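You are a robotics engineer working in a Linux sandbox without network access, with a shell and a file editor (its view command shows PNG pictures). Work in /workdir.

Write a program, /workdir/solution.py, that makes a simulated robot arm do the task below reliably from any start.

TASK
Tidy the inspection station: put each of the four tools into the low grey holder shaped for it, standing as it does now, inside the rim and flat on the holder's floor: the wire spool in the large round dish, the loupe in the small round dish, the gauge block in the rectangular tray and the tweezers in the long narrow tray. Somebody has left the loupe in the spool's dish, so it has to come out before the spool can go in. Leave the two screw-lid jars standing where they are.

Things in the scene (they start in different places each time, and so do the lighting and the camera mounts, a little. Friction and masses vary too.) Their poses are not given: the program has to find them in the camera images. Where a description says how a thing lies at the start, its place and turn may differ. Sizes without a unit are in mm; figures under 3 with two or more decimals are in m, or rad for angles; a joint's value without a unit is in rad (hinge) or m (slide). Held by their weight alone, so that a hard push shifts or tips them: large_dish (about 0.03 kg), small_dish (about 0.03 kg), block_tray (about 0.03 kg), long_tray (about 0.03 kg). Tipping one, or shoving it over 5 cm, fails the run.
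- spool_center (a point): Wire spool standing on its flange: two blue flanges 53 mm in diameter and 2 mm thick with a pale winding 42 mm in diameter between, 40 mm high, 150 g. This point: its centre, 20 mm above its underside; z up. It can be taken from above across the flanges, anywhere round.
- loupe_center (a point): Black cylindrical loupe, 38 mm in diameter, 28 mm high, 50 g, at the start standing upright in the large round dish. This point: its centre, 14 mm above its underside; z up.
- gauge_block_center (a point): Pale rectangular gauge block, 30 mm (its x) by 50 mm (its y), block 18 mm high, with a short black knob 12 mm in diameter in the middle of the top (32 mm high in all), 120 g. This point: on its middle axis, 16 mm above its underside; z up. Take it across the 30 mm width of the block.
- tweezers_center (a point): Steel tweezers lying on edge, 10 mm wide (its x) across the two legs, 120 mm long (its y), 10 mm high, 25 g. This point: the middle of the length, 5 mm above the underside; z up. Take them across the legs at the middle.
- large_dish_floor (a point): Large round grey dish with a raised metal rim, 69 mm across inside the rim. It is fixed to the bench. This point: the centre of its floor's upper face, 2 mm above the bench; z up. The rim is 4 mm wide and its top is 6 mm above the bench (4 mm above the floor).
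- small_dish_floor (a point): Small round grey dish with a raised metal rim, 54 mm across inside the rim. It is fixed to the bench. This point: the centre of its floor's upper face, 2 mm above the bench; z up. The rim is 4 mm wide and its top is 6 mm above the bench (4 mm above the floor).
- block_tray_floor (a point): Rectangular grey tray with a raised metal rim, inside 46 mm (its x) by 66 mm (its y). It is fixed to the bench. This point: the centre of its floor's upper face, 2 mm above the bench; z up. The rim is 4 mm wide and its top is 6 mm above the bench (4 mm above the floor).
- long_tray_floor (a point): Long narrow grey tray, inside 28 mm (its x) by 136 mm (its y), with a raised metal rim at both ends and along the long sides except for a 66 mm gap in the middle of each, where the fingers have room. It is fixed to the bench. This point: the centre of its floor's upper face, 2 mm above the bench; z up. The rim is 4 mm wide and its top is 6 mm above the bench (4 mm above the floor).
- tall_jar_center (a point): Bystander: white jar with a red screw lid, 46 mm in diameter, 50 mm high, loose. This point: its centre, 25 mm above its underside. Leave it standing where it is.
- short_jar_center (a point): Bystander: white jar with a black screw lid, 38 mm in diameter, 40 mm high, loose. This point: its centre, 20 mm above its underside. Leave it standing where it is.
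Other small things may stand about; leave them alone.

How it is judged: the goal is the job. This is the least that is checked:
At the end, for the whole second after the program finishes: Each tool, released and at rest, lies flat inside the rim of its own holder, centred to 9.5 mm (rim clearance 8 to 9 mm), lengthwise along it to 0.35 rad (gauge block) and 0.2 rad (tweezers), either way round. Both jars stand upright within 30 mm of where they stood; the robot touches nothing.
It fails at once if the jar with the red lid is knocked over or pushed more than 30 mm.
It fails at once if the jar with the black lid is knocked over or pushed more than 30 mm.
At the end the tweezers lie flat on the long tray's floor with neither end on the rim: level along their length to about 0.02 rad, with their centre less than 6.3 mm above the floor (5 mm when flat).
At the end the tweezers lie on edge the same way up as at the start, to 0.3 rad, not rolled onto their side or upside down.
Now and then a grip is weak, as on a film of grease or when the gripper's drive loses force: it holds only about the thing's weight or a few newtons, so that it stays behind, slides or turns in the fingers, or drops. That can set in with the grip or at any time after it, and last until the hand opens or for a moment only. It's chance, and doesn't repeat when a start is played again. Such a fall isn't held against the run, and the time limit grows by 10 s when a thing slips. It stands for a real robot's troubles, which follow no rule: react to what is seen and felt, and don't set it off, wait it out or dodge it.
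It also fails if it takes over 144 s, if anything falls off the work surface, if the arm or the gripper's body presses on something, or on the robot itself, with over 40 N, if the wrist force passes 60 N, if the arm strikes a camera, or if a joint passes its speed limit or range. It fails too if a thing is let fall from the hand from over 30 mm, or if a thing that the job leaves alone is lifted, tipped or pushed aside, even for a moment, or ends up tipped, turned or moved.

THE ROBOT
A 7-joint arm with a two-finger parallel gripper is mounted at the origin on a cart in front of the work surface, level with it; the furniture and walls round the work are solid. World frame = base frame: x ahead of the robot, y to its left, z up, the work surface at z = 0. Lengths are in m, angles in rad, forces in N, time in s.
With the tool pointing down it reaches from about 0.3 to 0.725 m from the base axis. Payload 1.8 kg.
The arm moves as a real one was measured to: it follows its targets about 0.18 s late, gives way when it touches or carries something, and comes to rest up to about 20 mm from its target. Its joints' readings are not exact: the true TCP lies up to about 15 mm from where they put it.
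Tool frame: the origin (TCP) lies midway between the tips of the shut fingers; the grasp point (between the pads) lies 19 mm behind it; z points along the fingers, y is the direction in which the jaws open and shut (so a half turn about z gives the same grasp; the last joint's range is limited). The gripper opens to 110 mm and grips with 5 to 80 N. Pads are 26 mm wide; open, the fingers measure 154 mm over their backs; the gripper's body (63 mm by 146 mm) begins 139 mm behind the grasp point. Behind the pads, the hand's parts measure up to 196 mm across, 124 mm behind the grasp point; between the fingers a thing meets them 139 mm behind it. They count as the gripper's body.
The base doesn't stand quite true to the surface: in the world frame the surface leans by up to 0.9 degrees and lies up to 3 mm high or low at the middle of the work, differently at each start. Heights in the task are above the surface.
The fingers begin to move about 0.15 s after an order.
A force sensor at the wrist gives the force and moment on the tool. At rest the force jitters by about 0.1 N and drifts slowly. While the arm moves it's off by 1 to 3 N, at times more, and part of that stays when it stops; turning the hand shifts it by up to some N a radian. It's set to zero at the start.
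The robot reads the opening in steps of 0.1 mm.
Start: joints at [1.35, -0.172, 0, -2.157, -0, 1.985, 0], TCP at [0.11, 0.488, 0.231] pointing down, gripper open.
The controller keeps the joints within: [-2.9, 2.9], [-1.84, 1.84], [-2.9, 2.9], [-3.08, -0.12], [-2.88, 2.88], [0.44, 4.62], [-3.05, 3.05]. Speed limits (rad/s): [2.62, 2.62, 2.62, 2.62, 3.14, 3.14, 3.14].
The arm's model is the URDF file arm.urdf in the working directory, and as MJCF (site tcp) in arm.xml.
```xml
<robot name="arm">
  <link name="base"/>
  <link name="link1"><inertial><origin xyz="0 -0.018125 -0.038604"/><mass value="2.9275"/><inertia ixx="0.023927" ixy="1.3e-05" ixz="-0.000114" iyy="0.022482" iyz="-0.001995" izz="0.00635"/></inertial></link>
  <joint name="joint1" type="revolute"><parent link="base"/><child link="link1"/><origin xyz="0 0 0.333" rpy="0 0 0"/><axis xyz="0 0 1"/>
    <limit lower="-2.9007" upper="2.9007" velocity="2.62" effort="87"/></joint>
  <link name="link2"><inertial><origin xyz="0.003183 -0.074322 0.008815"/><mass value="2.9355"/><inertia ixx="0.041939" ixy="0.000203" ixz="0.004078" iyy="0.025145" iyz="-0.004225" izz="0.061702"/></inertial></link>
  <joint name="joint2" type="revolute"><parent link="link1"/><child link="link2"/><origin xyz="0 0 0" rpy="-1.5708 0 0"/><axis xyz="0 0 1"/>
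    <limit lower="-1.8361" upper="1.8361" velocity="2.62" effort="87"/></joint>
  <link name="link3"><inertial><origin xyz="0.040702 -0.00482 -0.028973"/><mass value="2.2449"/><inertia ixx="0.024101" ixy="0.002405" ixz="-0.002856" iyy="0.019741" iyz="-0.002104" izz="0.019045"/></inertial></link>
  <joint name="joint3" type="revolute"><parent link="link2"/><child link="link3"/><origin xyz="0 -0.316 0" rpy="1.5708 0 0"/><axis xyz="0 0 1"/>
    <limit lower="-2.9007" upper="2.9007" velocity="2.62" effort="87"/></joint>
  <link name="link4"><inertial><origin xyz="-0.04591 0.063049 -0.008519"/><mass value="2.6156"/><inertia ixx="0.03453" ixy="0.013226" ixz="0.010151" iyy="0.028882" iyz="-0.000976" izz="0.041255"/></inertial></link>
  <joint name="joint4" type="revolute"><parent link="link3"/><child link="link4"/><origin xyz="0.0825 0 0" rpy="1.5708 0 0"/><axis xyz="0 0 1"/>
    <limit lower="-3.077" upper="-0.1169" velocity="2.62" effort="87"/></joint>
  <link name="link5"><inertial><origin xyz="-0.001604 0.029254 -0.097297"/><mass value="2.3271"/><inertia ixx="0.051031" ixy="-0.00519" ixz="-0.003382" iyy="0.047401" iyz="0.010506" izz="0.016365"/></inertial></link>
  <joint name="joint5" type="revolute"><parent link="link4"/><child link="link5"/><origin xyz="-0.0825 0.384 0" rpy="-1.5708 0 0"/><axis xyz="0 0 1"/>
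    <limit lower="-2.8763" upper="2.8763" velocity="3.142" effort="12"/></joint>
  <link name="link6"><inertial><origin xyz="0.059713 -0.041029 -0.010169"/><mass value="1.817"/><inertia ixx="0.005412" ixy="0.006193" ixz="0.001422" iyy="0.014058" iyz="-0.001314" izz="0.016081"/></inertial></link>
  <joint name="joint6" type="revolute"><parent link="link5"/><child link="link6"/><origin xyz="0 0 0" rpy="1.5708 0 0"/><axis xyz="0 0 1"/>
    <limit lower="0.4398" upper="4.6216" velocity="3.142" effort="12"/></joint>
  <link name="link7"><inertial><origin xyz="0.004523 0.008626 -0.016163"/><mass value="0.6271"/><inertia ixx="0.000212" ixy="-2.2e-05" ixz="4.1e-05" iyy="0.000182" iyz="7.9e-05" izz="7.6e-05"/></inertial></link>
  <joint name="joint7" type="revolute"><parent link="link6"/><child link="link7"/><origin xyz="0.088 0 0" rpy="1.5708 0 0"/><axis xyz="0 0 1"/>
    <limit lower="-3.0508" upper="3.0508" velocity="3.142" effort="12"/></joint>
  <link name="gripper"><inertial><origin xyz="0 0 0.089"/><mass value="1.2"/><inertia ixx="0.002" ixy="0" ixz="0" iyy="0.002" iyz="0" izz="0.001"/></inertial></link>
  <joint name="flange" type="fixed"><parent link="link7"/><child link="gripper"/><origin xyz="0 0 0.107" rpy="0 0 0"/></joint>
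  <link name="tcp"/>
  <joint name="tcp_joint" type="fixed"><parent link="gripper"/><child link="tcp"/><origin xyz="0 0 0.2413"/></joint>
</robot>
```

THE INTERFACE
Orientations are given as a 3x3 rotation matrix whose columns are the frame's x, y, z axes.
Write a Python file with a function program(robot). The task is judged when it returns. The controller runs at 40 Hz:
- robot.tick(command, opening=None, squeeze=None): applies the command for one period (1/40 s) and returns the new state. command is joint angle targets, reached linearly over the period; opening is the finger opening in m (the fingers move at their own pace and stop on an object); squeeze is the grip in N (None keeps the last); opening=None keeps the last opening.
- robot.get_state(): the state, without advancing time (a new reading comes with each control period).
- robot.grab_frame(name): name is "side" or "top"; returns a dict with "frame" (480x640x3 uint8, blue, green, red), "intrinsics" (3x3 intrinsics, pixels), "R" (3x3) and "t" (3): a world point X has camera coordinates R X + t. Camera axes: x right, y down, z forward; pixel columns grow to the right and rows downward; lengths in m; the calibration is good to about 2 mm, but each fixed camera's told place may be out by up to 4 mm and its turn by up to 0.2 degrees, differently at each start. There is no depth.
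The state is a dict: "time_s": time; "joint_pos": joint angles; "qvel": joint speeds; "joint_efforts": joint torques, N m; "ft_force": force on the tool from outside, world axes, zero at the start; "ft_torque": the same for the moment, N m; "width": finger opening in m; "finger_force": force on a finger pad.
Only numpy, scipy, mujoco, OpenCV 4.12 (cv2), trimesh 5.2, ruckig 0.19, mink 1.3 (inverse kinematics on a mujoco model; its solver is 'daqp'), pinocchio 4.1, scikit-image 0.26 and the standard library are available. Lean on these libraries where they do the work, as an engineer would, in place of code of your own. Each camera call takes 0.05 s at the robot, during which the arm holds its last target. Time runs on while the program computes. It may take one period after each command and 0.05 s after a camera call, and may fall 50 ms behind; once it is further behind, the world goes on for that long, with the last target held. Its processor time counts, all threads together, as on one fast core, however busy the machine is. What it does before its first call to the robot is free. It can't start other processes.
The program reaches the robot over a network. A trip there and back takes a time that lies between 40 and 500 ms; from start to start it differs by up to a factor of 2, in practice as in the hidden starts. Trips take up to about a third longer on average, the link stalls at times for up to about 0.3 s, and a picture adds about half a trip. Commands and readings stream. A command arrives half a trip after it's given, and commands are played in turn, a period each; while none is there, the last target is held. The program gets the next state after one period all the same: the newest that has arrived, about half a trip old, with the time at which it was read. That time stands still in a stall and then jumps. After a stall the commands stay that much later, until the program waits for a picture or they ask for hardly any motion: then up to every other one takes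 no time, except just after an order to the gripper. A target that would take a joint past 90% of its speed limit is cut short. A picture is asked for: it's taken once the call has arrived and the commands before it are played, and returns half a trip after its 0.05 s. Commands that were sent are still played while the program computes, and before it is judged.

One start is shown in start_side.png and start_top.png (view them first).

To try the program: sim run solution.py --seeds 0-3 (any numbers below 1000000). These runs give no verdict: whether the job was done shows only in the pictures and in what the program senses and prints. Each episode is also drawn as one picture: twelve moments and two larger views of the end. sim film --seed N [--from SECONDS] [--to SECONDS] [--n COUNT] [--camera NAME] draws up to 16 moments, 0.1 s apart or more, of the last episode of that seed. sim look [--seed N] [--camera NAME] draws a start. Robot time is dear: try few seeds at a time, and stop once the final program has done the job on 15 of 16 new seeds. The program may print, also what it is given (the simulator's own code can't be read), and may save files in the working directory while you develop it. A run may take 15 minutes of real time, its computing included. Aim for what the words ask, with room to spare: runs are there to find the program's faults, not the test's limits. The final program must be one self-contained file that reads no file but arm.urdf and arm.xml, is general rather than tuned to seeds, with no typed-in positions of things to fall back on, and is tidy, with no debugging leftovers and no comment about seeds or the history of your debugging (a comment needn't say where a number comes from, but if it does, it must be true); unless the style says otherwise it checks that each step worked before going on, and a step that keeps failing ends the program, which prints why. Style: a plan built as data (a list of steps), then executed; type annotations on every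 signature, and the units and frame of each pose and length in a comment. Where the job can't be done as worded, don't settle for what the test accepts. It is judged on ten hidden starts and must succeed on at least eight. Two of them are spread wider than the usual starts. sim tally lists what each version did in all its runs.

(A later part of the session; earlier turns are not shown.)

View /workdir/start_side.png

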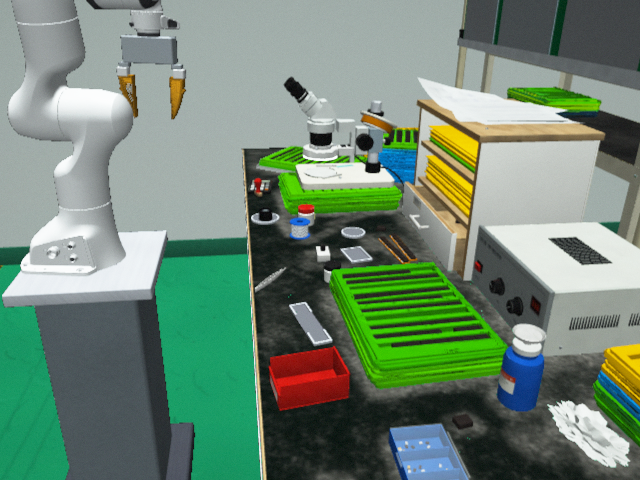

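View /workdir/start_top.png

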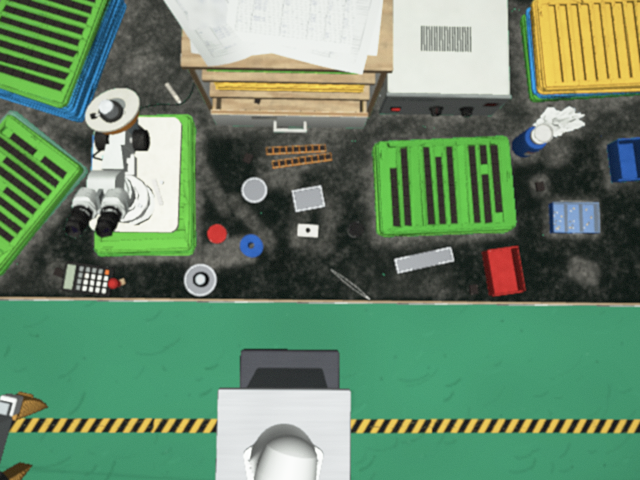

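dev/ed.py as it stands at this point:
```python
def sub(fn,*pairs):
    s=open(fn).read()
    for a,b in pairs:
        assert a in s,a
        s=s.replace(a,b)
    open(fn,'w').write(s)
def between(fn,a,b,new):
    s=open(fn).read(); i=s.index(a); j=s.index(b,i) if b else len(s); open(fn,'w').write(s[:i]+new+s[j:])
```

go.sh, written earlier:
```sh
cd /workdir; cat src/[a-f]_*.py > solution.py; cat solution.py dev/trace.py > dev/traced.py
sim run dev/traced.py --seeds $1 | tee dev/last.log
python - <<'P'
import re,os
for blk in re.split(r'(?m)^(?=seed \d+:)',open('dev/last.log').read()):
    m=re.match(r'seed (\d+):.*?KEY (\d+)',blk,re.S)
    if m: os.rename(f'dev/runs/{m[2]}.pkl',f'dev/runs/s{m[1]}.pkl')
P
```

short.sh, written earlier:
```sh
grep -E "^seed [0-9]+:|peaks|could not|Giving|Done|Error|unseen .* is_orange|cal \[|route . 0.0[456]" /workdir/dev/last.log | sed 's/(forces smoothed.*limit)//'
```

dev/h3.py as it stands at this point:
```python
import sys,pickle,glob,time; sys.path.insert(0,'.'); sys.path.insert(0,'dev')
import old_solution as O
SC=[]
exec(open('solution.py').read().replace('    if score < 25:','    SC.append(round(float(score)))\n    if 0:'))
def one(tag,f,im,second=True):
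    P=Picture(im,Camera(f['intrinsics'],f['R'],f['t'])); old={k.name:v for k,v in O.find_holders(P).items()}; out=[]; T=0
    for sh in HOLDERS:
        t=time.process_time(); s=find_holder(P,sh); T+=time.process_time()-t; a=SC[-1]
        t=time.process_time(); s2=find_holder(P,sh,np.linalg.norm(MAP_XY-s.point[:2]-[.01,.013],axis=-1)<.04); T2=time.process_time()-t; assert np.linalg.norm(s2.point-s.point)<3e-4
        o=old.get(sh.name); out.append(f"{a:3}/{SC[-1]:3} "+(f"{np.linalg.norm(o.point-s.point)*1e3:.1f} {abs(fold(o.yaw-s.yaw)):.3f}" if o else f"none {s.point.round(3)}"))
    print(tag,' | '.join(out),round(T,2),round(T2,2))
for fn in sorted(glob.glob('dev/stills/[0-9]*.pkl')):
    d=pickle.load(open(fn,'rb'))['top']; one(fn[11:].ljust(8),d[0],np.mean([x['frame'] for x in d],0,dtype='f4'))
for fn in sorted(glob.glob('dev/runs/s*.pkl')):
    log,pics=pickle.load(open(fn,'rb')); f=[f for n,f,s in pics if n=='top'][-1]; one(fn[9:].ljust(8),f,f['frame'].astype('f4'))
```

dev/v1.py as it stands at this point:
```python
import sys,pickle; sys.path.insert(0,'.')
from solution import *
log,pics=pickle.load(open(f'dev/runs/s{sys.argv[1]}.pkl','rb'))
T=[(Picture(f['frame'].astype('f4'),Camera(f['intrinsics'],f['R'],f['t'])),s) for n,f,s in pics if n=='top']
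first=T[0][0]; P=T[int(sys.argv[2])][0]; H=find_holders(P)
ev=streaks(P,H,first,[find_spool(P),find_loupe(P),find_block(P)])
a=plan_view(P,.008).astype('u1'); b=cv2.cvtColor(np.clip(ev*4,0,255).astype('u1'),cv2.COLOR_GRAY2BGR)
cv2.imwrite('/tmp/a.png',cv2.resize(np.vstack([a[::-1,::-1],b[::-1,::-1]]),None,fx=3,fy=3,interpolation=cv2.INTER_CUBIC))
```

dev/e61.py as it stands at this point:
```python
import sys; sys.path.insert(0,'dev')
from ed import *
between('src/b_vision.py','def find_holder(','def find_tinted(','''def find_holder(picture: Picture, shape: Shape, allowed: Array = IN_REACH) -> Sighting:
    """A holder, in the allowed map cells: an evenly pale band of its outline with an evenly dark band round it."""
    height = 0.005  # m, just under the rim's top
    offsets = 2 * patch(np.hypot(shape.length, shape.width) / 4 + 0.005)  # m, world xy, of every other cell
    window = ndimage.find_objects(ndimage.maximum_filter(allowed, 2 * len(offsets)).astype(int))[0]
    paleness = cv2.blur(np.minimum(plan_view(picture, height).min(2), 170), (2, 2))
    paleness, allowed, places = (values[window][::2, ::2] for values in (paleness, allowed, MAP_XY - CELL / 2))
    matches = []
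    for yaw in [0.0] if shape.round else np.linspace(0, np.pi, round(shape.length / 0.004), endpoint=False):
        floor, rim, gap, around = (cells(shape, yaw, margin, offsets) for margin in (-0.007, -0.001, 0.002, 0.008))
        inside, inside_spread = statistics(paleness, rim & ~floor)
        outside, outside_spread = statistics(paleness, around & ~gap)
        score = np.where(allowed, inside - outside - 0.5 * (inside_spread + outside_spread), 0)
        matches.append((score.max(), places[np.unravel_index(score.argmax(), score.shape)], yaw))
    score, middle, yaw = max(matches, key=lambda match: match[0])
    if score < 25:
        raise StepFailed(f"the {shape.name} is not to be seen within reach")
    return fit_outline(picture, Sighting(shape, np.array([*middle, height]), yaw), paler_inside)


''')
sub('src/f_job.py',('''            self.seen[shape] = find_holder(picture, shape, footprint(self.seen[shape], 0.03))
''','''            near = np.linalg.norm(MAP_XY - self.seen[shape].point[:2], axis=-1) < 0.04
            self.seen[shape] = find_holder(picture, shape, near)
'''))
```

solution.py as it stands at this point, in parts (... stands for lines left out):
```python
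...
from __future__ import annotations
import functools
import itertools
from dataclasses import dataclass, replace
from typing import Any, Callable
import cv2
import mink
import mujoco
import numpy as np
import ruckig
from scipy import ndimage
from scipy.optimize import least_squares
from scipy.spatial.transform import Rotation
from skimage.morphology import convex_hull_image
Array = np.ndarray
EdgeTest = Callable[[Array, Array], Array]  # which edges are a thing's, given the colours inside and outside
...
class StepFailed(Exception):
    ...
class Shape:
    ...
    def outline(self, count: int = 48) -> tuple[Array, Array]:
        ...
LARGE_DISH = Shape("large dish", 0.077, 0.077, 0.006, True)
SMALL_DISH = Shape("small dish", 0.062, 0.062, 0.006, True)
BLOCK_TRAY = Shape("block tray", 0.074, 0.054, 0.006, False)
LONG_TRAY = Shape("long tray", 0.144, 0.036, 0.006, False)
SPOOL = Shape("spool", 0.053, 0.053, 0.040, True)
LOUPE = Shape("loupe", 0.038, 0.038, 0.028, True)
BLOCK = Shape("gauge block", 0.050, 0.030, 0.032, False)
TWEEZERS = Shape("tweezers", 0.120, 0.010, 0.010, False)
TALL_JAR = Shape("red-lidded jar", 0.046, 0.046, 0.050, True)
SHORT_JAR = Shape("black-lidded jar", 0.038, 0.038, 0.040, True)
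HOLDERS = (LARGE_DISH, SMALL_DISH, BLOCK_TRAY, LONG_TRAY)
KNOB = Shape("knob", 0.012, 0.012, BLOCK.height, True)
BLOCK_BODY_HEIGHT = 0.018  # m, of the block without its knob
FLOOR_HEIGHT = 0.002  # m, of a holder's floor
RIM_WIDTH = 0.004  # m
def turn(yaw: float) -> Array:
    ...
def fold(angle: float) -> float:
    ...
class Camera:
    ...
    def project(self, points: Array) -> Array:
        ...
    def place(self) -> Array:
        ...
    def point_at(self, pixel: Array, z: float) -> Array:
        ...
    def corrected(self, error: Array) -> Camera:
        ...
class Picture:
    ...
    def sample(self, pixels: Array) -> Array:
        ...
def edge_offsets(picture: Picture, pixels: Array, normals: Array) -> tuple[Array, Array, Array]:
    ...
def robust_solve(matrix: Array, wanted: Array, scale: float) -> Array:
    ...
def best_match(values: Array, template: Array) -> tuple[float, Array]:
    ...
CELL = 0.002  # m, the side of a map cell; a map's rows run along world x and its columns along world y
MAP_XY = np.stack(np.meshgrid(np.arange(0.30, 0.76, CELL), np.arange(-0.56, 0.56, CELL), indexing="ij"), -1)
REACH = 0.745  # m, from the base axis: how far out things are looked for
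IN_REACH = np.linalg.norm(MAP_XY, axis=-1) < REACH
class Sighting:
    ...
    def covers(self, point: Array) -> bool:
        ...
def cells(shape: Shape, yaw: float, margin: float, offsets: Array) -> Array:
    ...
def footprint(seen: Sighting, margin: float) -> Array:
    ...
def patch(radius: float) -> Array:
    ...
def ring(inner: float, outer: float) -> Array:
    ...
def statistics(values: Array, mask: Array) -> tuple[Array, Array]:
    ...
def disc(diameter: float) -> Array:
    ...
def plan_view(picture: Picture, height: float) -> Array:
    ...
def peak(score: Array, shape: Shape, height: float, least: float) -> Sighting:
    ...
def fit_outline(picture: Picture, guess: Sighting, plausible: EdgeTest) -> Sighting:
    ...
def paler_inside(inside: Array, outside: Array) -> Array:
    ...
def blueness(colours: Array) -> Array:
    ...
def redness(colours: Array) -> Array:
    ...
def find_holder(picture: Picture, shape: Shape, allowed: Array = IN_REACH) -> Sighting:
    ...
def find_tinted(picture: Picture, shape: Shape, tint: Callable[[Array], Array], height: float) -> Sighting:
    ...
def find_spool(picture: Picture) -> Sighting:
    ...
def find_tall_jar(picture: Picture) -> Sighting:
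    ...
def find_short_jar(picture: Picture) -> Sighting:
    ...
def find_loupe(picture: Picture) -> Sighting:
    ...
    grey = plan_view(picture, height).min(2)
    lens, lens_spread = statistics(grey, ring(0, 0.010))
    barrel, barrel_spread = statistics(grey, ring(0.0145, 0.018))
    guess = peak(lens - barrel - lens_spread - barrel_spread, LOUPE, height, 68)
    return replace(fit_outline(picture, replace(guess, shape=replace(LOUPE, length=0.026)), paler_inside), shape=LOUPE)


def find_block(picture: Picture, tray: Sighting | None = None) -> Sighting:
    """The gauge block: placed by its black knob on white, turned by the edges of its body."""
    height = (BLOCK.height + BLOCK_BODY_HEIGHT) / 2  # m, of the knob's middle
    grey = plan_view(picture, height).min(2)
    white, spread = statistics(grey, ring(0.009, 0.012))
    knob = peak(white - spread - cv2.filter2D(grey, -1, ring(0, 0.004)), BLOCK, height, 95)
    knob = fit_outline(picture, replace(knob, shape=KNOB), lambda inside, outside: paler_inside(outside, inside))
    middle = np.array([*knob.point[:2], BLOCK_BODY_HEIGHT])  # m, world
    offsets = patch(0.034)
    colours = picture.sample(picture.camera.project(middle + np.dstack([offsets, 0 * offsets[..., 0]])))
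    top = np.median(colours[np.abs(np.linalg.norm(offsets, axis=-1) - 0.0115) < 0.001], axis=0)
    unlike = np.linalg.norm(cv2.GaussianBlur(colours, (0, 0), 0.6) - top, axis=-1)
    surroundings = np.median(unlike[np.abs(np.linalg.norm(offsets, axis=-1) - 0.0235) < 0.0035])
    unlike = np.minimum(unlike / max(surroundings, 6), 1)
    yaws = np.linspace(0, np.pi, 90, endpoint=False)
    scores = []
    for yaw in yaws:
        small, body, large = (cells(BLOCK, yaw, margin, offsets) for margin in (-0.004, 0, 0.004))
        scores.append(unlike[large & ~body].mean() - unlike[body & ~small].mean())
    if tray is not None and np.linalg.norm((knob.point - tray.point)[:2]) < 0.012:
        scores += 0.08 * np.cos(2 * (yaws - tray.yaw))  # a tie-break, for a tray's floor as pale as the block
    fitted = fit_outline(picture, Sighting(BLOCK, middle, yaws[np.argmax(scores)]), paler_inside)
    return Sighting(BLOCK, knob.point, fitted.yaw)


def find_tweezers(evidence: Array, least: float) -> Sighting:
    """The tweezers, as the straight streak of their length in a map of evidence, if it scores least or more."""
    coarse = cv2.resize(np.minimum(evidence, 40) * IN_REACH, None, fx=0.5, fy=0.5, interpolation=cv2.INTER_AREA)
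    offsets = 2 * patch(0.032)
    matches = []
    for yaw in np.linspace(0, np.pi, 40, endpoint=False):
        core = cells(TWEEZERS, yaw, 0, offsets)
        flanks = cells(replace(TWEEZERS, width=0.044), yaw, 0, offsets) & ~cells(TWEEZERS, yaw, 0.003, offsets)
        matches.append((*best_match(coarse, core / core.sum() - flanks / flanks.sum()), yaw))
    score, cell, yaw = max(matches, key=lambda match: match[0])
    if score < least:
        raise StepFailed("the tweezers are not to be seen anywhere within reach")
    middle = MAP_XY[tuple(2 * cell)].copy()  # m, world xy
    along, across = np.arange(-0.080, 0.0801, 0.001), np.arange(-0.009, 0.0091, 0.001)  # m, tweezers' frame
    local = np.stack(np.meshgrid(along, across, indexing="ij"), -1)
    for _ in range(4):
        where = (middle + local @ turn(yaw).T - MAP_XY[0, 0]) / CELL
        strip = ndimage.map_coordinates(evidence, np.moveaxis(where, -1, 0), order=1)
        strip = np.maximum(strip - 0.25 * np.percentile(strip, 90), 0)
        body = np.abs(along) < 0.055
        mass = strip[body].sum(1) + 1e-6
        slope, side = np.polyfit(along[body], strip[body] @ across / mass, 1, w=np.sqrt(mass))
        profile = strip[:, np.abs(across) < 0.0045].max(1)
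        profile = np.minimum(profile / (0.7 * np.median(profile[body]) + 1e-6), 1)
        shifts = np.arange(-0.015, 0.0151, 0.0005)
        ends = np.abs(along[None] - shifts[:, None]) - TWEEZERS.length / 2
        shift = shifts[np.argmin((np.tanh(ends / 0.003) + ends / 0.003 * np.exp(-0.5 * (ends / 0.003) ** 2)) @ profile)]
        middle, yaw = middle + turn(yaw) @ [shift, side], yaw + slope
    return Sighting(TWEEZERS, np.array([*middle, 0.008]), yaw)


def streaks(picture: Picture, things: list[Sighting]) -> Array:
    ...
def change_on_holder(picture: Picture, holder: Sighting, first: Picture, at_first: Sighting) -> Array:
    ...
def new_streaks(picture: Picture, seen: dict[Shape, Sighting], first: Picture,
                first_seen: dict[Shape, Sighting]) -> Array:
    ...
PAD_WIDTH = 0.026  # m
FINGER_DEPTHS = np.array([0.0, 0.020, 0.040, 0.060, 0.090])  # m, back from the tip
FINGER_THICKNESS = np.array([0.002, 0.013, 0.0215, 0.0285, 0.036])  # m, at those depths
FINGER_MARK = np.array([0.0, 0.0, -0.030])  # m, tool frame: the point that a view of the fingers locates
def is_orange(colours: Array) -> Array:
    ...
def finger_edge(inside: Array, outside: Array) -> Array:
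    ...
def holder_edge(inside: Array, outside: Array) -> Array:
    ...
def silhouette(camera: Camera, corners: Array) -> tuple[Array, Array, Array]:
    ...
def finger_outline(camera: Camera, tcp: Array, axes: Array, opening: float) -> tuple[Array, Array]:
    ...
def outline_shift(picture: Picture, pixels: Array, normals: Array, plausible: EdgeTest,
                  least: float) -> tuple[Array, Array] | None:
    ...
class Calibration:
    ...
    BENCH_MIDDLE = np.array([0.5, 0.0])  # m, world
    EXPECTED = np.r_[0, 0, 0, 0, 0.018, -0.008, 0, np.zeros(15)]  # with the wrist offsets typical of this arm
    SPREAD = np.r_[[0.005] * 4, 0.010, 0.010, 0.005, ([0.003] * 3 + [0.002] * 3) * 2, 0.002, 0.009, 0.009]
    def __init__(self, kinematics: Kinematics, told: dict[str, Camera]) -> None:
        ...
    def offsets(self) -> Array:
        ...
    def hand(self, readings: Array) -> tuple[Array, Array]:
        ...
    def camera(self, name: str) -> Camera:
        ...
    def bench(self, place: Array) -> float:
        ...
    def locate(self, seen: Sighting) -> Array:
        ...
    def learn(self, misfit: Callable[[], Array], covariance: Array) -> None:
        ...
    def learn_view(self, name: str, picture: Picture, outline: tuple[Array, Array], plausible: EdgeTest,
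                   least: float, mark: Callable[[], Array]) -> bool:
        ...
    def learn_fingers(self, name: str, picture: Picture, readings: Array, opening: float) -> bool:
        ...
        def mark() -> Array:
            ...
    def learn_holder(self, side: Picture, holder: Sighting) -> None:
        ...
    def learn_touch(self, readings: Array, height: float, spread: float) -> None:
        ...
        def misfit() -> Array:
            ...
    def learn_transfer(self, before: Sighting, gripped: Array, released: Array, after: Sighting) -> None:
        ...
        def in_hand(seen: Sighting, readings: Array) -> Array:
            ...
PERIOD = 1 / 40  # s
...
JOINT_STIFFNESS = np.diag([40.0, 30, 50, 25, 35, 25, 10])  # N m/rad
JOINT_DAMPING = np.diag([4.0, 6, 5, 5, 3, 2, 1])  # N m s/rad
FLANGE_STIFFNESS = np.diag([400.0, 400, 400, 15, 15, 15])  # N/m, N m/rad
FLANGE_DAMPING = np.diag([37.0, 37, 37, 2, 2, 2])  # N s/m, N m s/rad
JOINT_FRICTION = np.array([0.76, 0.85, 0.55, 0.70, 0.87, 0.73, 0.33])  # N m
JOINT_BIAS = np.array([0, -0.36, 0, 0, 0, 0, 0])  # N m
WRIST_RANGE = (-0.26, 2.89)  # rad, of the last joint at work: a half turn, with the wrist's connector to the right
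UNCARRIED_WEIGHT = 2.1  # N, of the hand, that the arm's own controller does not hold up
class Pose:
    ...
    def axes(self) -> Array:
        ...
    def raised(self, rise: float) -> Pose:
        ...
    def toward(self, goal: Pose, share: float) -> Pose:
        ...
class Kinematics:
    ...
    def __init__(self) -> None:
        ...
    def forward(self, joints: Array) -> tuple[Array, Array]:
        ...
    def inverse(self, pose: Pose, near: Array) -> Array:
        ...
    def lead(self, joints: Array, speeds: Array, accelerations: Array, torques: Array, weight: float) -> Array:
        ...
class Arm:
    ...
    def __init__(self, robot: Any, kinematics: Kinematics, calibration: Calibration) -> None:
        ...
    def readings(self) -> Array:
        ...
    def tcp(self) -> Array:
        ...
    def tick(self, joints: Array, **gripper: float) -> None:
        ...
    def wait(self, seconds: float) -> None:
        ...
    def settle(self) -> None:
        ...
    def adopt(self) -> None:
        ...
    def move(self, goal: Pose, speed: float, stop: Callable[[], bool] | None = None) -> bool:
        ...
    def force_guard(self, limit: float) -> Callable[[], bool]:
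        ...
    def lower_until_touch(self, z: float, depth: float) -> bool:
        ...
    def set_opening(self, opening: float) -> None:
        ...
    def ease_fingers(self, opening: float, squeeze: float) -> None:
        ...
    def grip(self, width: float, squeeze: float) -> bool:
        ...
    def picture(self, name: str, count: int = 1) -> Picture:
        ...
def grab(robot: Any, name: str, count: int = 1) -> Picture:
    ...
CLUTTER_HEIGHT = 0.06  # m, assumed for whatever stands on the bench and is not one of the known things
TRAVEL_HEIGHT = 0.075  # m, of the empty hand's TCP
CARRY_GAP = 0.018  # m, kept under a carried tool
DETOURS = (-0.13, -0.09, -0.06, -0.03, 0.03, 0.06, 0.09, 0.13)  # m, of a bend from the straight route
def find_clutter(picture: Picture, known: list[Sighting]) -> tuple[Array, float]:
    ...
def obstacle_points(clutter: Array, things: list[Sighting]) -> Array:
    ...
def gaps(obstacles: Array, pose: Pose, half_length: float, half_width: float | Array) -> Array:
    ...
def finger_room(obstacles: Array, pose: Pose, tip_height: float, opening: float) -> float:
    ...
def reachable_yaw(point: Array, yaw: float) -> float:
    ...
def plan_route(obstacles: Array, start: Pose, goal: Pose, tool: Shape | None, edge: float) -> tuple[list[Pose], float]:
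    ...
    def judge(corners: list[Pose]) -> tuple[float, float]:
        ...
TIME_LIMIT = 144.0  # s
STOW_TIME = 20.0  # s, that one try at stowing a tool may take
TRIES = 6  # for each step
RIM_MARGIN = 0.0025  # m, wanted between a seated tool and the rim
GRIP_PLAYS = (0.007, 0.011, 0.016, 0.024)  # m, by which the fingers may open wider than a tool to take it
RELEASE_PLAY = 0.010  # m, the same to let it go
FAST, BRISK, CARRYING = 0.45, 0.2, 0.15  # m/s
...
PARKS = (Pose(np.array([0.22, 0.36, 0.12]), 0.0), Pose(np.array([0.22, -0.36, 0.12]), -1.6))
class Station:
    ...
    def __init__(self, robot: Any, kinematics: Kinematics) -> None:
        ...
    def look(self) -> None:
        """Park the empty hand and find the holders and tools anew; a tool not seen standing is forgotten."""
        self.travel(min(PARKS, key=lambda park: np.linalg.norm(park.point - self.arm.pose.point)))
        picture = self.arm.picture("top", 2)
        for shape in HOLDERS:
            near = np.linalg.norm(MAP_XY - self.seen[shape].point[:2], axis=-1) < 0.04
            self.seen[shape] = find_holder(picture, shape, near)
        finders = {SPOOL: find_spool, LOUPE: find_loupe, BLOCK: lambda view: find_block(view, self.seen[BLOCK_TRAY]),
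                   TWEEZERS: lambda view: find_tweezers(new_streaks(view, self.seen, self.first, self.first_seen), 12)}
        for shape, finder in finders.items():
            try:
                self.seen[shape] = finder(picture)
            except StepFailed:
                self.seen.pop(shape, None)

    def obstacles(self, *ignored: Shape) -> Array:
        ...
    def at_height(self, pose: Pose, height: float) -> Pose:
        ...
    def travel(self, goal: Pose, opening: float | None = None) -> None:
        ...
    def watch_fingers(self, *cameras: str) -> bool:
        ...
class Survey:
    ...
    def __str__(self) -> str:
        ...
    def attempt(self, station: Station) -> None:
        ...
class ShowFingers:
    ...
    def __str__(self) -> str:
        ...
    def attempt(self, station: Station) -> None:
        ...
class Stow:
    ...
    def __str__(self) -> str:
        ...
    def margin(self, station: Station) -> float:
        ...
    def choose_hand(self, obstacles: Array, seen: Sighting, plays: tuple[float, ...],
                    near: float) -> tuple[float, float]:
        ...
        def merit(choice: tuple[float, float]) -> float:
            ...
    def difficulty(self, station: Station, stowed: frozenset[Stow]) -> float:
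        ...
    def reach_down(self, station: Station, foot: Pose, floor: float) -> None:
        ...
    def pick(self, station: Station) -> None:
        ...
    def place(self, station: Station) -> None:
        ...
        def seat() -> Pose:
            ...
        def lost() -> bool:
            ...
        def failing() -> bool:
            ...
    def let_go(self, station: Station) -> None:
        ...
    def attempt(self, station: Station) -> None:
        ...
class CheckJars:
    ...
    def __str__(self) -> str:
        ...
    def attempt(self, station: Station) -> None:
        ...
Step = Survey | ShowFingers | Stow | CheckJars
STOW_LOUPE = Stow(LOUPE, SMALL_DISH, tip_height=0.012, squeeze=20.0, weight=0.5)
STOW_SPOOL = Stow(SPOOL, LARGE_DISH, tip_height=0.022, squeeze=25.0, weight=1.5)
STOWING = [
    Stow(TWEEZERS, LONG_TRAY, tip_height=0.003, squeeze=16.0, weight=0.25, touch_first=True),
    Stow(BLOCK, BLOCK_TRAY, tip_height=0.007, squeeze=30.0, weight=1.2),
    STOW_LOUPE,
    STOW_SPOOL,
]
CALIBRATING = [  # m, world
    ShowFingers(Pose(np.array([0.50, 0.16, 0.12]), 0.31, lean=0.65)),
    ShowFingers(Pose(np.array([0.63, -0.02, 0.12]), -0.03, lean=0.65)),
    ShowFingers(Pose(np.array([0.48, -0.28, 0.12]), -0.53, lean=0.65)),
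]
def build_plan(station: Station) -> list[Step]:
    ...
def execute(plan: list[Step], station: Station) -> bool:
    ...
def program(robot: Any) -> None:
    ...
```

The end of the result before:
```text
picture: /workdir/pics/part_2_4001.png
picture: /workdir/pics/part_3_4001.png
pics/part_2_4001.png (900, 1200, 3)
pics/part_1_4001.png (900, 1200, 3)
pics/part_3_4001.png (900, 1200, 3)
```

```bash
cd /workdir && python - <<'E'
import cv2,numpy as np
im=cv2.imread('pics/part_2_4001.png'); r=[cv2.resize(im[y+225:y+280,x+350:x+405],None,fx=7,fy=7,interpolation=cv2.INTER_CUBIC) for x,y in((0,0),(600,0),(0,450),(600,450))]
im=cv2.imread('pics/part_3_4001.png'); q=[cv2.resize(im[y+265:y+320,x+250:x+305],None,fx=7,fy=7,interpolation=cv2.INTER_CUBIC) for x,y in((0,0),(600,0),(0,450),(600,450))]
cv2.imwrite('/tmp/b.png',np.vstack([np.hstack(r),np.hstack(q)]))
E
```

View /tmp/b.png

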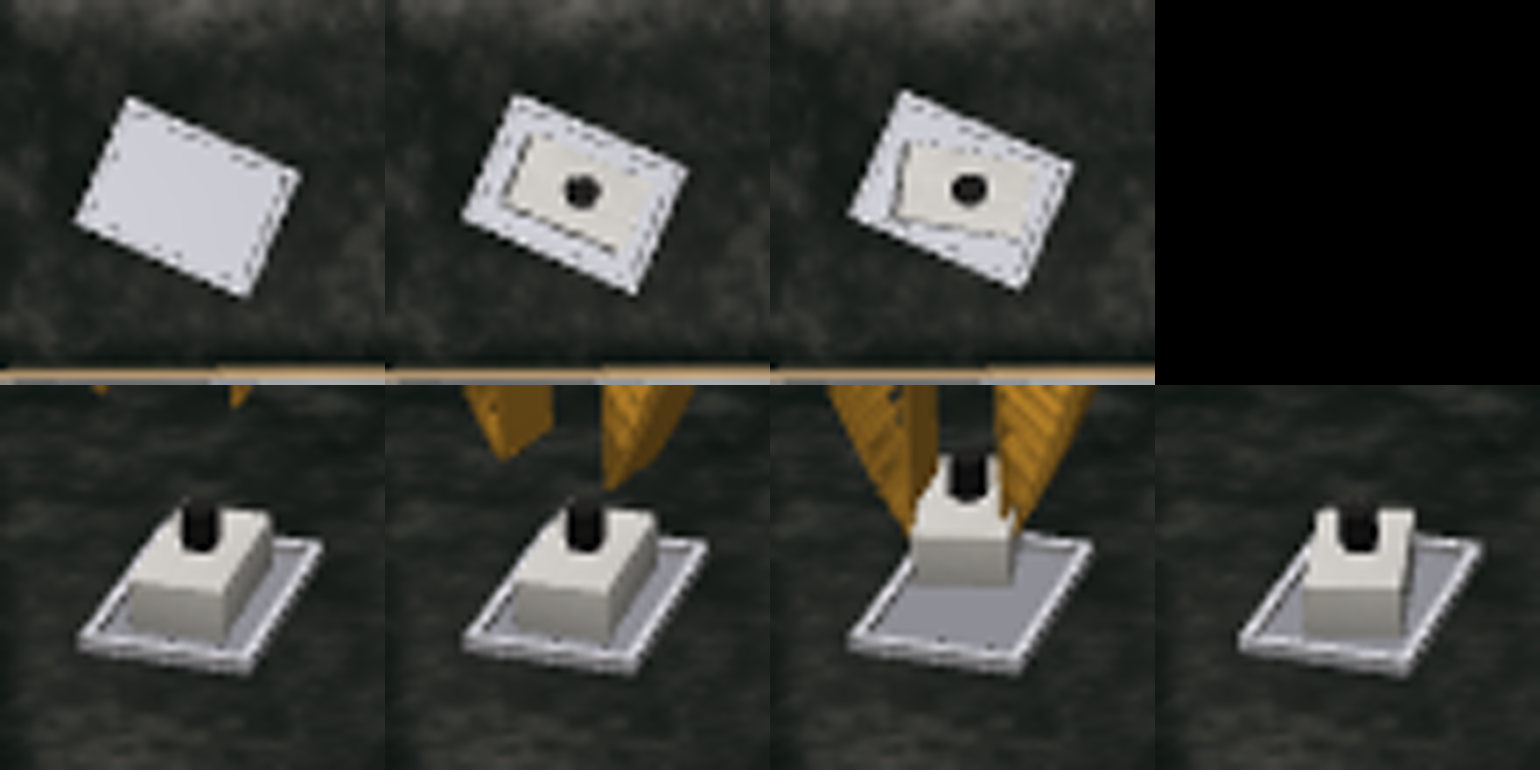

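```bash
cd /workdir && bash dev/go.sh 4001 >/dev/null 2>&1; bash dev/short.sh; cat > dev/b1.py <<'E'
import sys,pickle,glob; sys.path.insert(0,'.')
src=open('solution.py').read().replace("    fitted = fit_outline(picture, Sighting(BLOCK, middle","    G.update(locals())\n    fitted = fit_outline(picture, Sighting(BLOCK, middle"); G={}; exec(src)
mk=lambda f:Picture(f['frame'].astype('f4'),Camera(f['intrinsics'],f['R'],f['t']))
av=lambda L:Picture(np.mean([p.image for p in L],0),L[0].camera)
ims=[]; D=[]
for fn in sorted(glob.glob('dev/runs/s*.pkl')):
    log,pics=pickle.load(open(fn,'rb')); T=[mk(f) for n,f,s in pics if n=='top']; a=av(T[:3])
    for P in [av(T[i:i+2]) for i in range(len(T)-2,5,-2)]:
        tr=find_holder(P,BLOCK_TRAY)
        try: b=find_block(P,tr)
        except StepFailed: continue
        if not tr.covers(b.point): continue
        D.append((fn,P,tr,a))
    P=av(T[-2:]); tr=find_holder(P,BLOCK_TRAY); b=find_block(P,tr)
    print(fn,round(fold(G['yaws'][np.argmax(G['scores'])]-tr.yaw),2),round(fold(b.yaw-tr.yaw),2),round(max(G['scores']),2),G['top'].round(),round(G['surroundings']))
    ims.append(np.vstack([cv2.resize(G['colours'].astype('u1'),(200,200),interpolation=cv2.INTER_CUBIC),cv2.resize(np.dstack([G['unlike']*255]*3).astype('u1'),(200,200))])); cv2.putText(ims[-1],fn[9:-4],(0,15),0,.6,(0,0,255),2)
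pickle.dump([(fn,P.image,vars(P.camera),tr.point,tr.yaw,a.image) for fn,P,tr,a in D],open('dev/blocks.pkl','wb'))
while len(ims)%7: ims.append(ims[0]*0)
cv2.imwrite('/tmp/a.png',np.vstack([np.hstack(ims[i:i+7]) for i in range(0,len(ims),7)]))
E
python dev/b1.py
```

View /tmp/a.png

```text
seed 4001: ran (71.22 s, 2.91 s of it while the program computed)
  peaks : {'wrist_N': 7.95, 'joint_speed': 0.71}
    Done. Clear of the rims: tweezers 7.6 mm, gauge block 2.7 mm, loupe 6.9 mm, spool 7.6 mm
    cal [  0.7   2.1   2.4  -1.2  20.4 -10.3  -0. ] [ 0.2  1.2 10.6] res rms 1.18 4.8
dev/runs/s0.pkl 0.04 0.01 0.55 [225. 231. 231.] 54
dev/runs/s1.pkl -0.01 0.02 0.66 [229. 238. 239.] 79
dev/runs/s10.pkl -0.02 0.01 0.57 [227. 232. 234.] 55
dev/runs/s100.pkl 0.01 0.0 0.6 [220. 223. 223.] 75
dev/runs/s101.pkl 0.03 0.02 0.57 [225. 230. 230.] 60
dev/runs/s102.pkl -0.03 0.02 0.55 [228. 232. 231.] 51
dev/runs/s103.pkl -0.04 0.01 0.59 [222. 228. 230.] 46
dev/runs/s104.pkl -0.01 0.01 0.55 [233. 237. 236.] 48
dev/runs/s105.pkl -0.0 0.01 0.63 [224. 229. 230.] 34
dev/runs/s11.pkl 0.01 0.02 0.65 [229. 234. 234.] 91
dev/runs/s15.pkl -0.04 -0.04 0.36 [219. 224. 224.] 8
dev/runs/s2.pkl -0.7 -0.69 0.67 [228. 235. 236.] 212
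dev/runs/s2002.pkl 0.03 0.0 0.62 [235. 241. 241.] 82
dev/runs/s3.pkl 0.01 0.01 0.6 [234. 238. 238.] 42
dev/runs/s3013.pkl -0.05 -0.01 0.57 [220. 226. 227.] 50
dev/runs/s3023.pkl 0.02 0.01 0.64 [228. 235. 235.] 60
dev/runs/s4.pkl -0.0 0.0 0.66 [223. 228. 228.] 48
dev/runs/s4001.pkl -0.21 -0.21 0.29 [223. 229. 229.] 11
dev/runs/s5.pkl -0.03 -0.0 0.54 [226. 230. 228.] 33
dev/runs/s6.pkl 0.73 0.74 0.66 [221. 226. 225.] 201
```

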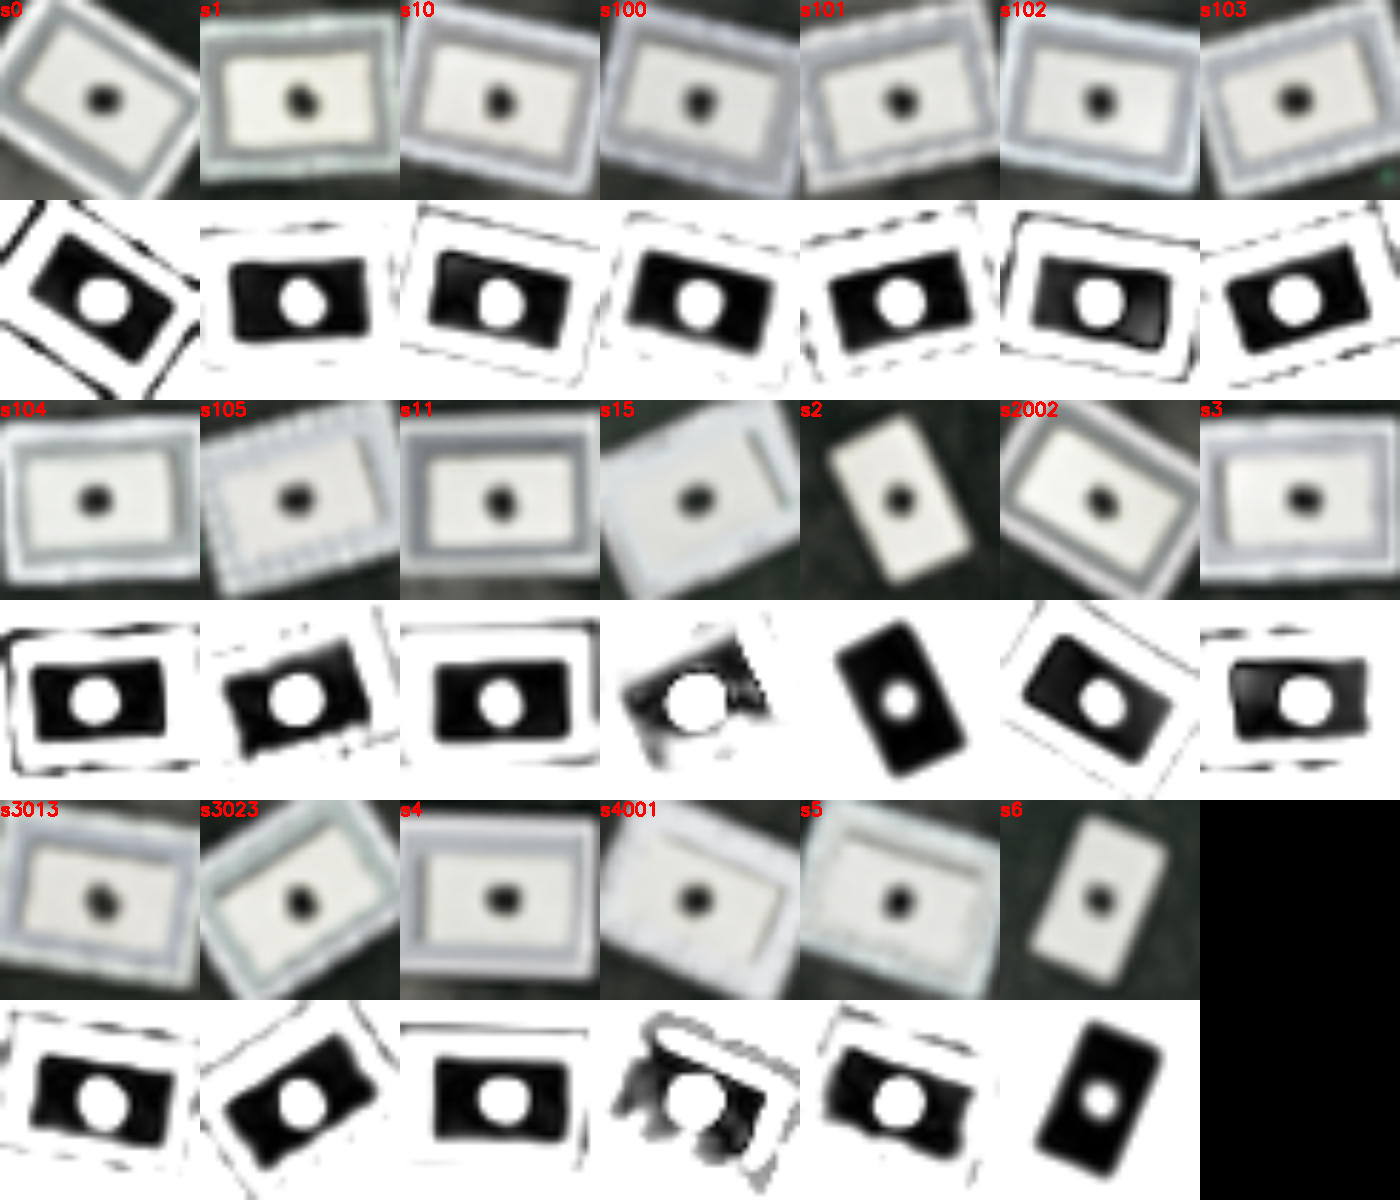

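```bash
cd /workdir && cat > dev/b2.py <<'E'
import sys,pickle,glob; sys.path.insert(0,'.')
src=open('solution.py').read().replace("    fitted = fit_outline(picture, Sighting(BLOCK, middle","    G.update(locals())\n    fitted = fit_outline(picture, Sighting(BLOCK, middle"); G={}; exec(src)
def yawscore(picture,middle,K,pw):
    points,normals=BLOCK.outline()
    image=picture.image
    yaws=np.linspace(0,np.pi,90,endpoint=False); scores=[]
    for yaw in yaws:
        def colours(p):
            c=picture.sample(picture.camera.project(middle+np.pad(p@turn(yaw).T,((0,0),(0,0),(0,1)))))
            return c+K*(c-c.mean(-1,keepdims=True))
        P=points+np.array([-.002,0,.002])[:,None,None]*normals
        def step(d): return np.linalg.norm(colours(P+.0015*d)-colours(P-.0015*d),axis=-1).mean(0)
        scores.append(np.mean(step(normals)**pw-step(normals[:,::-1])**pw))
    s=np.array(scores); i=s.argmax(); return yaws[i],s[i],s[np.abs(fold(yaws-yaws[i]))>.15].max()
cases=[]
for fn,im,cam,tp,ty,a in pickle.load(open('dev/blocks.pkl','rb')):
    P=Picture(im,Camera(**cam)); cases.append((fn[9:-4],P,ty))
    if fn.endswith('4001.pkl'): C=P.camera; TY=ty
rng=np.random.default_rng(0)
for f,sl,t in (('pics/film_85_4001.png',np.s_[675:,:600],.26),('pics/part_2_4001.png',np.s_[:450,600:],0)):
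  for k in range(3):
    im=cv2.GaussianBlur(cv2.resize(cv2.imread(f)[sl],(640,480),interpolation=cv2.INTER_CUBIC).astype('f4'),(0,0),.7)*1.08+rng.normal(0,1.5,(480,640,3)).astype('f4'); cases.append((f'film{t}',Picture(im,C),TY))
for fn in sorted(glob.glob('dev/stills/*.pkl')):
    f=pickle.load(open(fn,'rb'))['top'][0]; P=Picture(f['frame'].astype('f4'),Camera(f['intrinsics'],f['R'],f['t'])); cases.append(('still',P,find_block(P).yaw))
if __name__=='__main__':
  for n,P,ty in cases:
    b=find_block(P); m=G['middle']
    print(n.ljust(9),f'{fold(b.yaw-ty):5.2f}',*[f'| {fold(y-ty):5.2f} {s:.2f}/{o:.2f}' for K,pw in ((0,.5),(2,.5),(4,.5)) for y,s,o in [yawscore(P,m,K,pw)]])
E
python dev/b2.py | awk '{c[$1]++; if (c[$1]<=2 || $1~/s15|4001|film/ || ($1=="still" && ($7>0.05||$7<-0.05))) print}'
```

```text
s0         0.01 |  0.00 5.80/3.84 |  0.00 5.73/3.85 |  0.00 5.72/3.88
s0         0.01 |  0.00 5.79/3.84 |  0.00 5.74/3.85 |  0.00 5.73/3.89
s1         0.02 | -0.01 6.04/4.11 | -0.01 6.01/4.11 | -0.01 6.03/4.13
s1         0.02 | -0.01 6.05/4.14 | -0.01 6.02/4.15 | -0.01 6.05/4.18
s10        0.01 |  0.02 5.17/3.55 |  0.02 5.12/3.55 |  0.02 5.09/3.57
s10        0.01 |  0.02 5.18/3.53 |  0.02 5.12/3.55 |  0.02 5.09/3.58
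s100       0.00 |  0.05 4.62/3.73 |  0.01 4.64/3.35 |  0.01 4.69/3.38
s100       0.00 |  0.01 4.63/3.34 |  0.01 4.65/3.36 |  0.01 4.69/3.40
s101       0.02 | -0.01 4.38/3.34 | -0.01 4.44/3.39 | -0.01 4.58/3.48
s101       0.02 | -0.01 4.40/3.32 | -0.01 4.46/3.37 | -0.01 4.60/3.47
s102       0.02 |  0.04 4.85/3.58 |  0.04 4.89/3.63 |  0.04 4.98/3.72
s103       0.01 | -0.01 4.26/3.33 | -0.01 4.38/3.40 | -0.01 4.61/3.55
s103       0.01 |  0.03 4.26/3.06 |  0.03 4.39/3.14 |  0.03 4.63/3.31
s104       0.01 | -0.01 5.08/3.86 | -0.01 5.07/3.87 | -0.01 5.09/3.89
s104       0.01 |  0.02 5.16/3.48 |  0.02 5.12/3.47 |  0.02 5.12/3.47
s105       0.01 | -0.04 2.68/2.51 | -0.00 2.97/2.41 | -0.00 3.36/2.64
s105       0.01 | -0.00 2.73/2.32 | -0.00 3.01/2.43 | -0.00 3.39/2.64
s11        0.01 |  0.01 6.71/4.10 |  0.01 6.67/4.12 |  0.01 6.68/4.18
s11        0.01 |  0.01 6.71/4.10 |  0.01 6.66/4.12 |  0.01 6.66/4.18
s15       -0.04 | -1.51 2.90/2.30 | -1.51 2.74/2.70 |  0.03 3.20/2.63
s15       -0.03 | -1.56 2.76/2.21 | -1.56 2.64/2.63 |  0.04 3.07/2.54
s15       -0.55 | -1.53 2.74/2.24 | -1.53 2.64/2.52 |  0.01 3.01/2.55
s15       -0.02 |  1.55 2.87/2.16 | -1.56 2.75/2.54 |  0.05 3.02/2.66
s15       -0.55 | -1.56 2.86/2.33 | -1.56 2.72/2.60 |  0.01 3.05/2.62
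s15        0.21 | -1.57 2.83/2.26 | -1.57 2.73/2.68 |  0.04 3.14/2.63
s2002      0.00 | -0.01 6.61/4.31 | -0.01 6.49/4.30 | -0.01 6.39/4.29
s2002      0.00 | -0.01 6.58/4.31 | -0.01 6.48/4.30 | -0.01 6.40/4.30
s3         0.01 |  0.01 4.62/3.29 |  0.01 4.66/3.32 |  0.01 4.76/3.39
s3013     -0.01 |  0.02 4.31/3.15 |  0.02 4.53/3.30 |  0.02 4.88/3.55
s3013     -0.01 |  0.02 4.30/3.16 |  0.02 4.52/3.31 |  0.02 4.87/3.57
s3023      0.01 | -0.02 4.04/3.09 |  0.02 4.12/3.03 |  0.02 4.31/3.16
s3023      0.00 | -0.02 4.03/3.07 |  0.02 4.13/3.05 |  0.02 4.33/3.19
s4         0.00 |  0.03 4.77/3.28 | -0.00 4.76/3.23 | -0.00 4.85/3.29
s4001     -0.38 | -1.57 2.79/1.97 | -1.57 2.69/2.28 |  0.00 2.70/2.59
s4001     -0.38 | -1.57 2.80/1.96 | -1.57 2.71/2.28 |  0.00 2.71/2.61
s5        -0.00 |  0.00 2.72/2.19 |  0.00 2.67/2.15 |  0.00 2.61/2.13
s5        -0.00 | -0.06 2.75/2.42 |  0.01 2.68/2.14 |  0.01 2.63/2.12
film0.26   0.18 | -1.57 3.54/2.47 | -1.57 3.36/2.42 | -1.57 3.17/2.50
film0.26   0.18 | -1.57 3.54/2.53 |  1.54 3.38/2.81 |  1.54 3.20/2.71
film0.26   0.18 |  1.54 3.47/2.84 | -1.53 3.30/2.75 | -1.53 3.12/2.67
film0     -0.21 |  1.54 3.52/2.67 |  1.54 3.35/2.62 |  1.54 3.17/2.70
film0     -0.28 |  1.54 3.49/2.68 |  1.54 3.29/2.62 |  1.54 3.10/2.56
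film0     -0.28 |  1.54 3.53/2.67 | -1.57 3.38/2.38 | -1.57 3.24/2.65
still      0.00 |  0.00 9.09/5.51 |  0.00 8.95/5.50 |  0.00 8.77/5.48
still      0.00 | -0.01 9.12/5.90 | -0.01 8.93/5.86 | -0.01 8.74/5.81
```

```bash
cd /workdir && cat > dev/b3.py <<'E'
import sys; sys.path.insert(0,'dev')
from b2 import *
def ys(picture,middle,K,c,offs,mode):
    points,normals=BLOCK.outline()
    yaws=np.linspace(0,np.pi,90,endpoint=False); scores=[]
    for yaw in yaws:
        def colours(p):
            c=picture.sample(picture.camera.project(middle+np.pad(p@turn(yaw).T,((0,0),(0,0),(0,1)))))
            return c+K*(c-c.mean(-1,keepdims=True))
        P=points+np.array(offs)[:,None,None]*normals
        def step(d): return np.linalg.norm(colours(P+.0015*d)-colours(P-.0015*d),axis=-1).mean(0)
        a,b=step(normals),step(normals[:,::-1])
        scores.append(np.mean((a-b)/(a+b+c)))
    s=np.array(scores); i=s.argmax(); return yaws[i],s[i],s[np.abs(fold(yaws-yaws[i]))>.4].max()
M=[]
for n,P,ty in cases: find_block(P); M.append(G['middle'])
for K in (2,4,7):
  for c in (3,10):
    for offs in ([-.002,0,.002],[-.001,.001],[0.]):
        E=[];R=[]
        for (n,P,ty),m in zip(cases,M):
            y,s,o=ys(P,m,K,c,offs,0); E.append(fold(y-ty)); R.append(o/s)
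        f=np.array([n=='film0.26' for n,_,_ in cases]); E=np.array(E); R=np.array(R); i=np.argmax(np.abs(E)*~f)
        print(K,c,len(offs),'worst',cases[i][0],E[i].round(2),'rms',np.sqrt(np.mean(E[~f]**2)).round(3),'turned',E[f].round(2),'rival',R.max().round(2),cases[R.argmax()][0])
E
python dev/b3.py
```

```text
2 3 3 worst film0 0.11 rms 0.022 turned [0.21 0.21 0.25] rival 0.79 film0.26
2 3 2 worst film0 0.11 rms 0.021 turned [0.18 0.18 0.32] rival 0.86 film0.26
2 3 1 worst film0 0.18 rms 0.029 turned [0.18 0.18 0.18] rival 0.91 film0
2 10 3 worst film0 0.07 rms 0.02 turned [0.21 0.21 0.25] rival 0.9 film0.26
2 10 2 worst film0 0.11 rms 0.019 turned [0.25 0.18 0.32] rival 0.99 film0.26
2 10 1 worst film0 1.54 rms 0.147 turned [0.18 1.54 0.18] rival 0.99 film0.26
4 3 3 worst film0 0.11 rms 0.022 turned [0.25 0.21 0.25] rival 0.73 film0.26
4 3 2 worst film0 0.11 rms 0.02 turned [0.25 0.18 0.25] rival 0.76 film0.26
4 3 1 worst film0 0.11 rms 0.023 turned [0.18 0.18 0.18] rival 0.82 film0
4 10 3 worst film0 0.07 rms 0.019 turned [0.25 0.21 0.25] rival 0.79 film0.26
4 10 2 worst film0 0.11 rms 0.02 turned [0.25 0.18 0.25] rival 0.84 film0.26
4 10 1 worst film0 0.11 rms 0.023 turned [0.18 0.18 0.18] rival 0.91 film0
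7 3 3 worst film0 0.11 rms 0.022 turned [0.25 0.21 0.28] rival 0.66 film0.26
7 3 2 worst film0 0.11 rms 0.02 turned [0.25 0.21 0.25] rival 0.68 film0
7 3 1 worst film0 0.11 rms 0.02 turned [0.25 0.21 0.18] rival 0.68 film0
7 10 3 worst film0 0.11 rms 0.021 turned [0.25 0.21 0.28] rival 0.69 film0.26
7 10 2 worst film0 0.11 rms 0.02 turned [0.25 0.21 0.25] rival 0.72 film0
7 10 1 worst film0 0.11 rms 0.02 turned [0.25 0.21 0.18] rival 0.72 film0
```

```bash
cd /workdir && cat > dev/e62.py <<'E'
import sys; sys.path.insert(0,'dev')
from ed import *
sub('src/b_vision.py',('def find_block(picture: Picture, tray: Sighting | None = None) -> Sighting:','''def edge_agreement(picture: Picture, guess: Sighting) -> float:
    """How well (-1 to 1) even faint edges run along an outline. Tint counts for more than brightness."""
    points, normals = (vectors @ turn(guess.yaw).T for vectors in guess.shape.outline())
    band = points + np.array([-CELL, 0, CELL])[:, None, None] * normals  # m, world xy, from the middle

    def colours(offsets: Array) -> Array:
        seen = picture.sample(picture.camera.project(guess.point + np.dstack([offsets, 0 * offsets[..., 0]])))
        return seen + 6 * (seen - seen.mean(2, keepdims=True))

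    across, along = (np.linalg.norm(colours(band + 0.0015 * way) - colours(band - 0.0015 * way), axis=2).mean(0)
                     for way in (normals, normals @ turn(np.pi / 2)))
    return np.mean((across - along) / (across + along + 6))


def find_block(picture: Picture) -> Sighting:'''))
between('src/b_vision.py','    offsets = patch(0.034)','def find_tweezers(','''    guesses = (Sighting(BLOCK, middle, yaw) for yaw in np.linspace(0, np.pi, 90, endpoint=False))
    body = fit_outline(picture, max(guesses, key=lambda guess: edge_agreement(picture, guess)), paler_inside)
    return Sighting(BLOCK, knob.point, body.yaw)


''')
sub('src/f_job.py',('BLOCK: lambda view: find_block(view, self.seen[BLOCK_TRAY]),','BLOCK: find_block,'))
E
cp solution.py dev/old_solution.py; python dev/e62.py; cat src/[a-f]_*.py > solution.py; sed -i "s#open('solution.py')#open('dev/old_solution.py')#" dev/b2.py
cat > dev/b4.py <<'E'
import sys,time; sys.path.insert(0,'dev'); sys.path.insert(0,'.')
from b2 import cases
import solution as S, numpy as np, collections
D=collections.defaultdict(list); t=time.process_time()
for n,P,ty in cases: D[n].append(round(float(S.fold(S.find_block(P).yaw-ty)),2))
print((time.process_time()-t)/len(cases))
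for k,v in D.items(): print(k,v)
E
python dev/b4.py
```

```text
0.07252390939130435
s0 [0.01, 0.01]
s1 [0.02, 0.02, 0.01]
s10 [0.01, 0.01, 0.02, 0.02, 0.02]
s100 [0.0, 0.0]
s101 [0.02, 0.02, 0.02, 0.02, 0.02]
s102 [0.02]
s103 [0.01, 0.01, 0.02, 0.02]
s104 [0.01, 0.01, 0.01, 0.01]
s105 [0.01, 0.01, 0.01, 0.01, 0.01]
s11 [0.02, 0.01, 0.02]
s15 [0.03, 0.04, 0.01, 0.02, 0.01, 0.04]
s2002 [0.0, 0.0, 0.0, 0.0, 0.0, 0.0]
s3 [0.01]
s3013 [-0.01, -0.01, -0.01, -0.01, -0.01]
s3023 [0.01, 0.0, 0.01, 0.01, 0.01]
s4 [0.0]
s4001 [0.0, 0.0]
s5 [-0.0, -0.0, -0.0, -0.0]
film0.26 [0.25, 0.21, 0.25]
film0 [0.04, 0.11, 0.04]
still [0.0, 0.0, 0.0, -0.0, 0.0, 0.0, 0.0, 0.0, 0.0, 0.0, 0.0, 0.0, 0.0, 0.0, 0.0, 0.0, 0.0, 0.0, 0.0, 0.0, 0.0, 0.0, 0.0, 0.0, -0.0, 0.0, 0.0, 0.0, 0.0, 0.0, 0.0, 0.0, -0.0, 0.0, 0.0, 0.0, 0.0, 0.0, -0.0, 0.0, -0.0, 0.0, 0.0, 0.0, 0.0]
```

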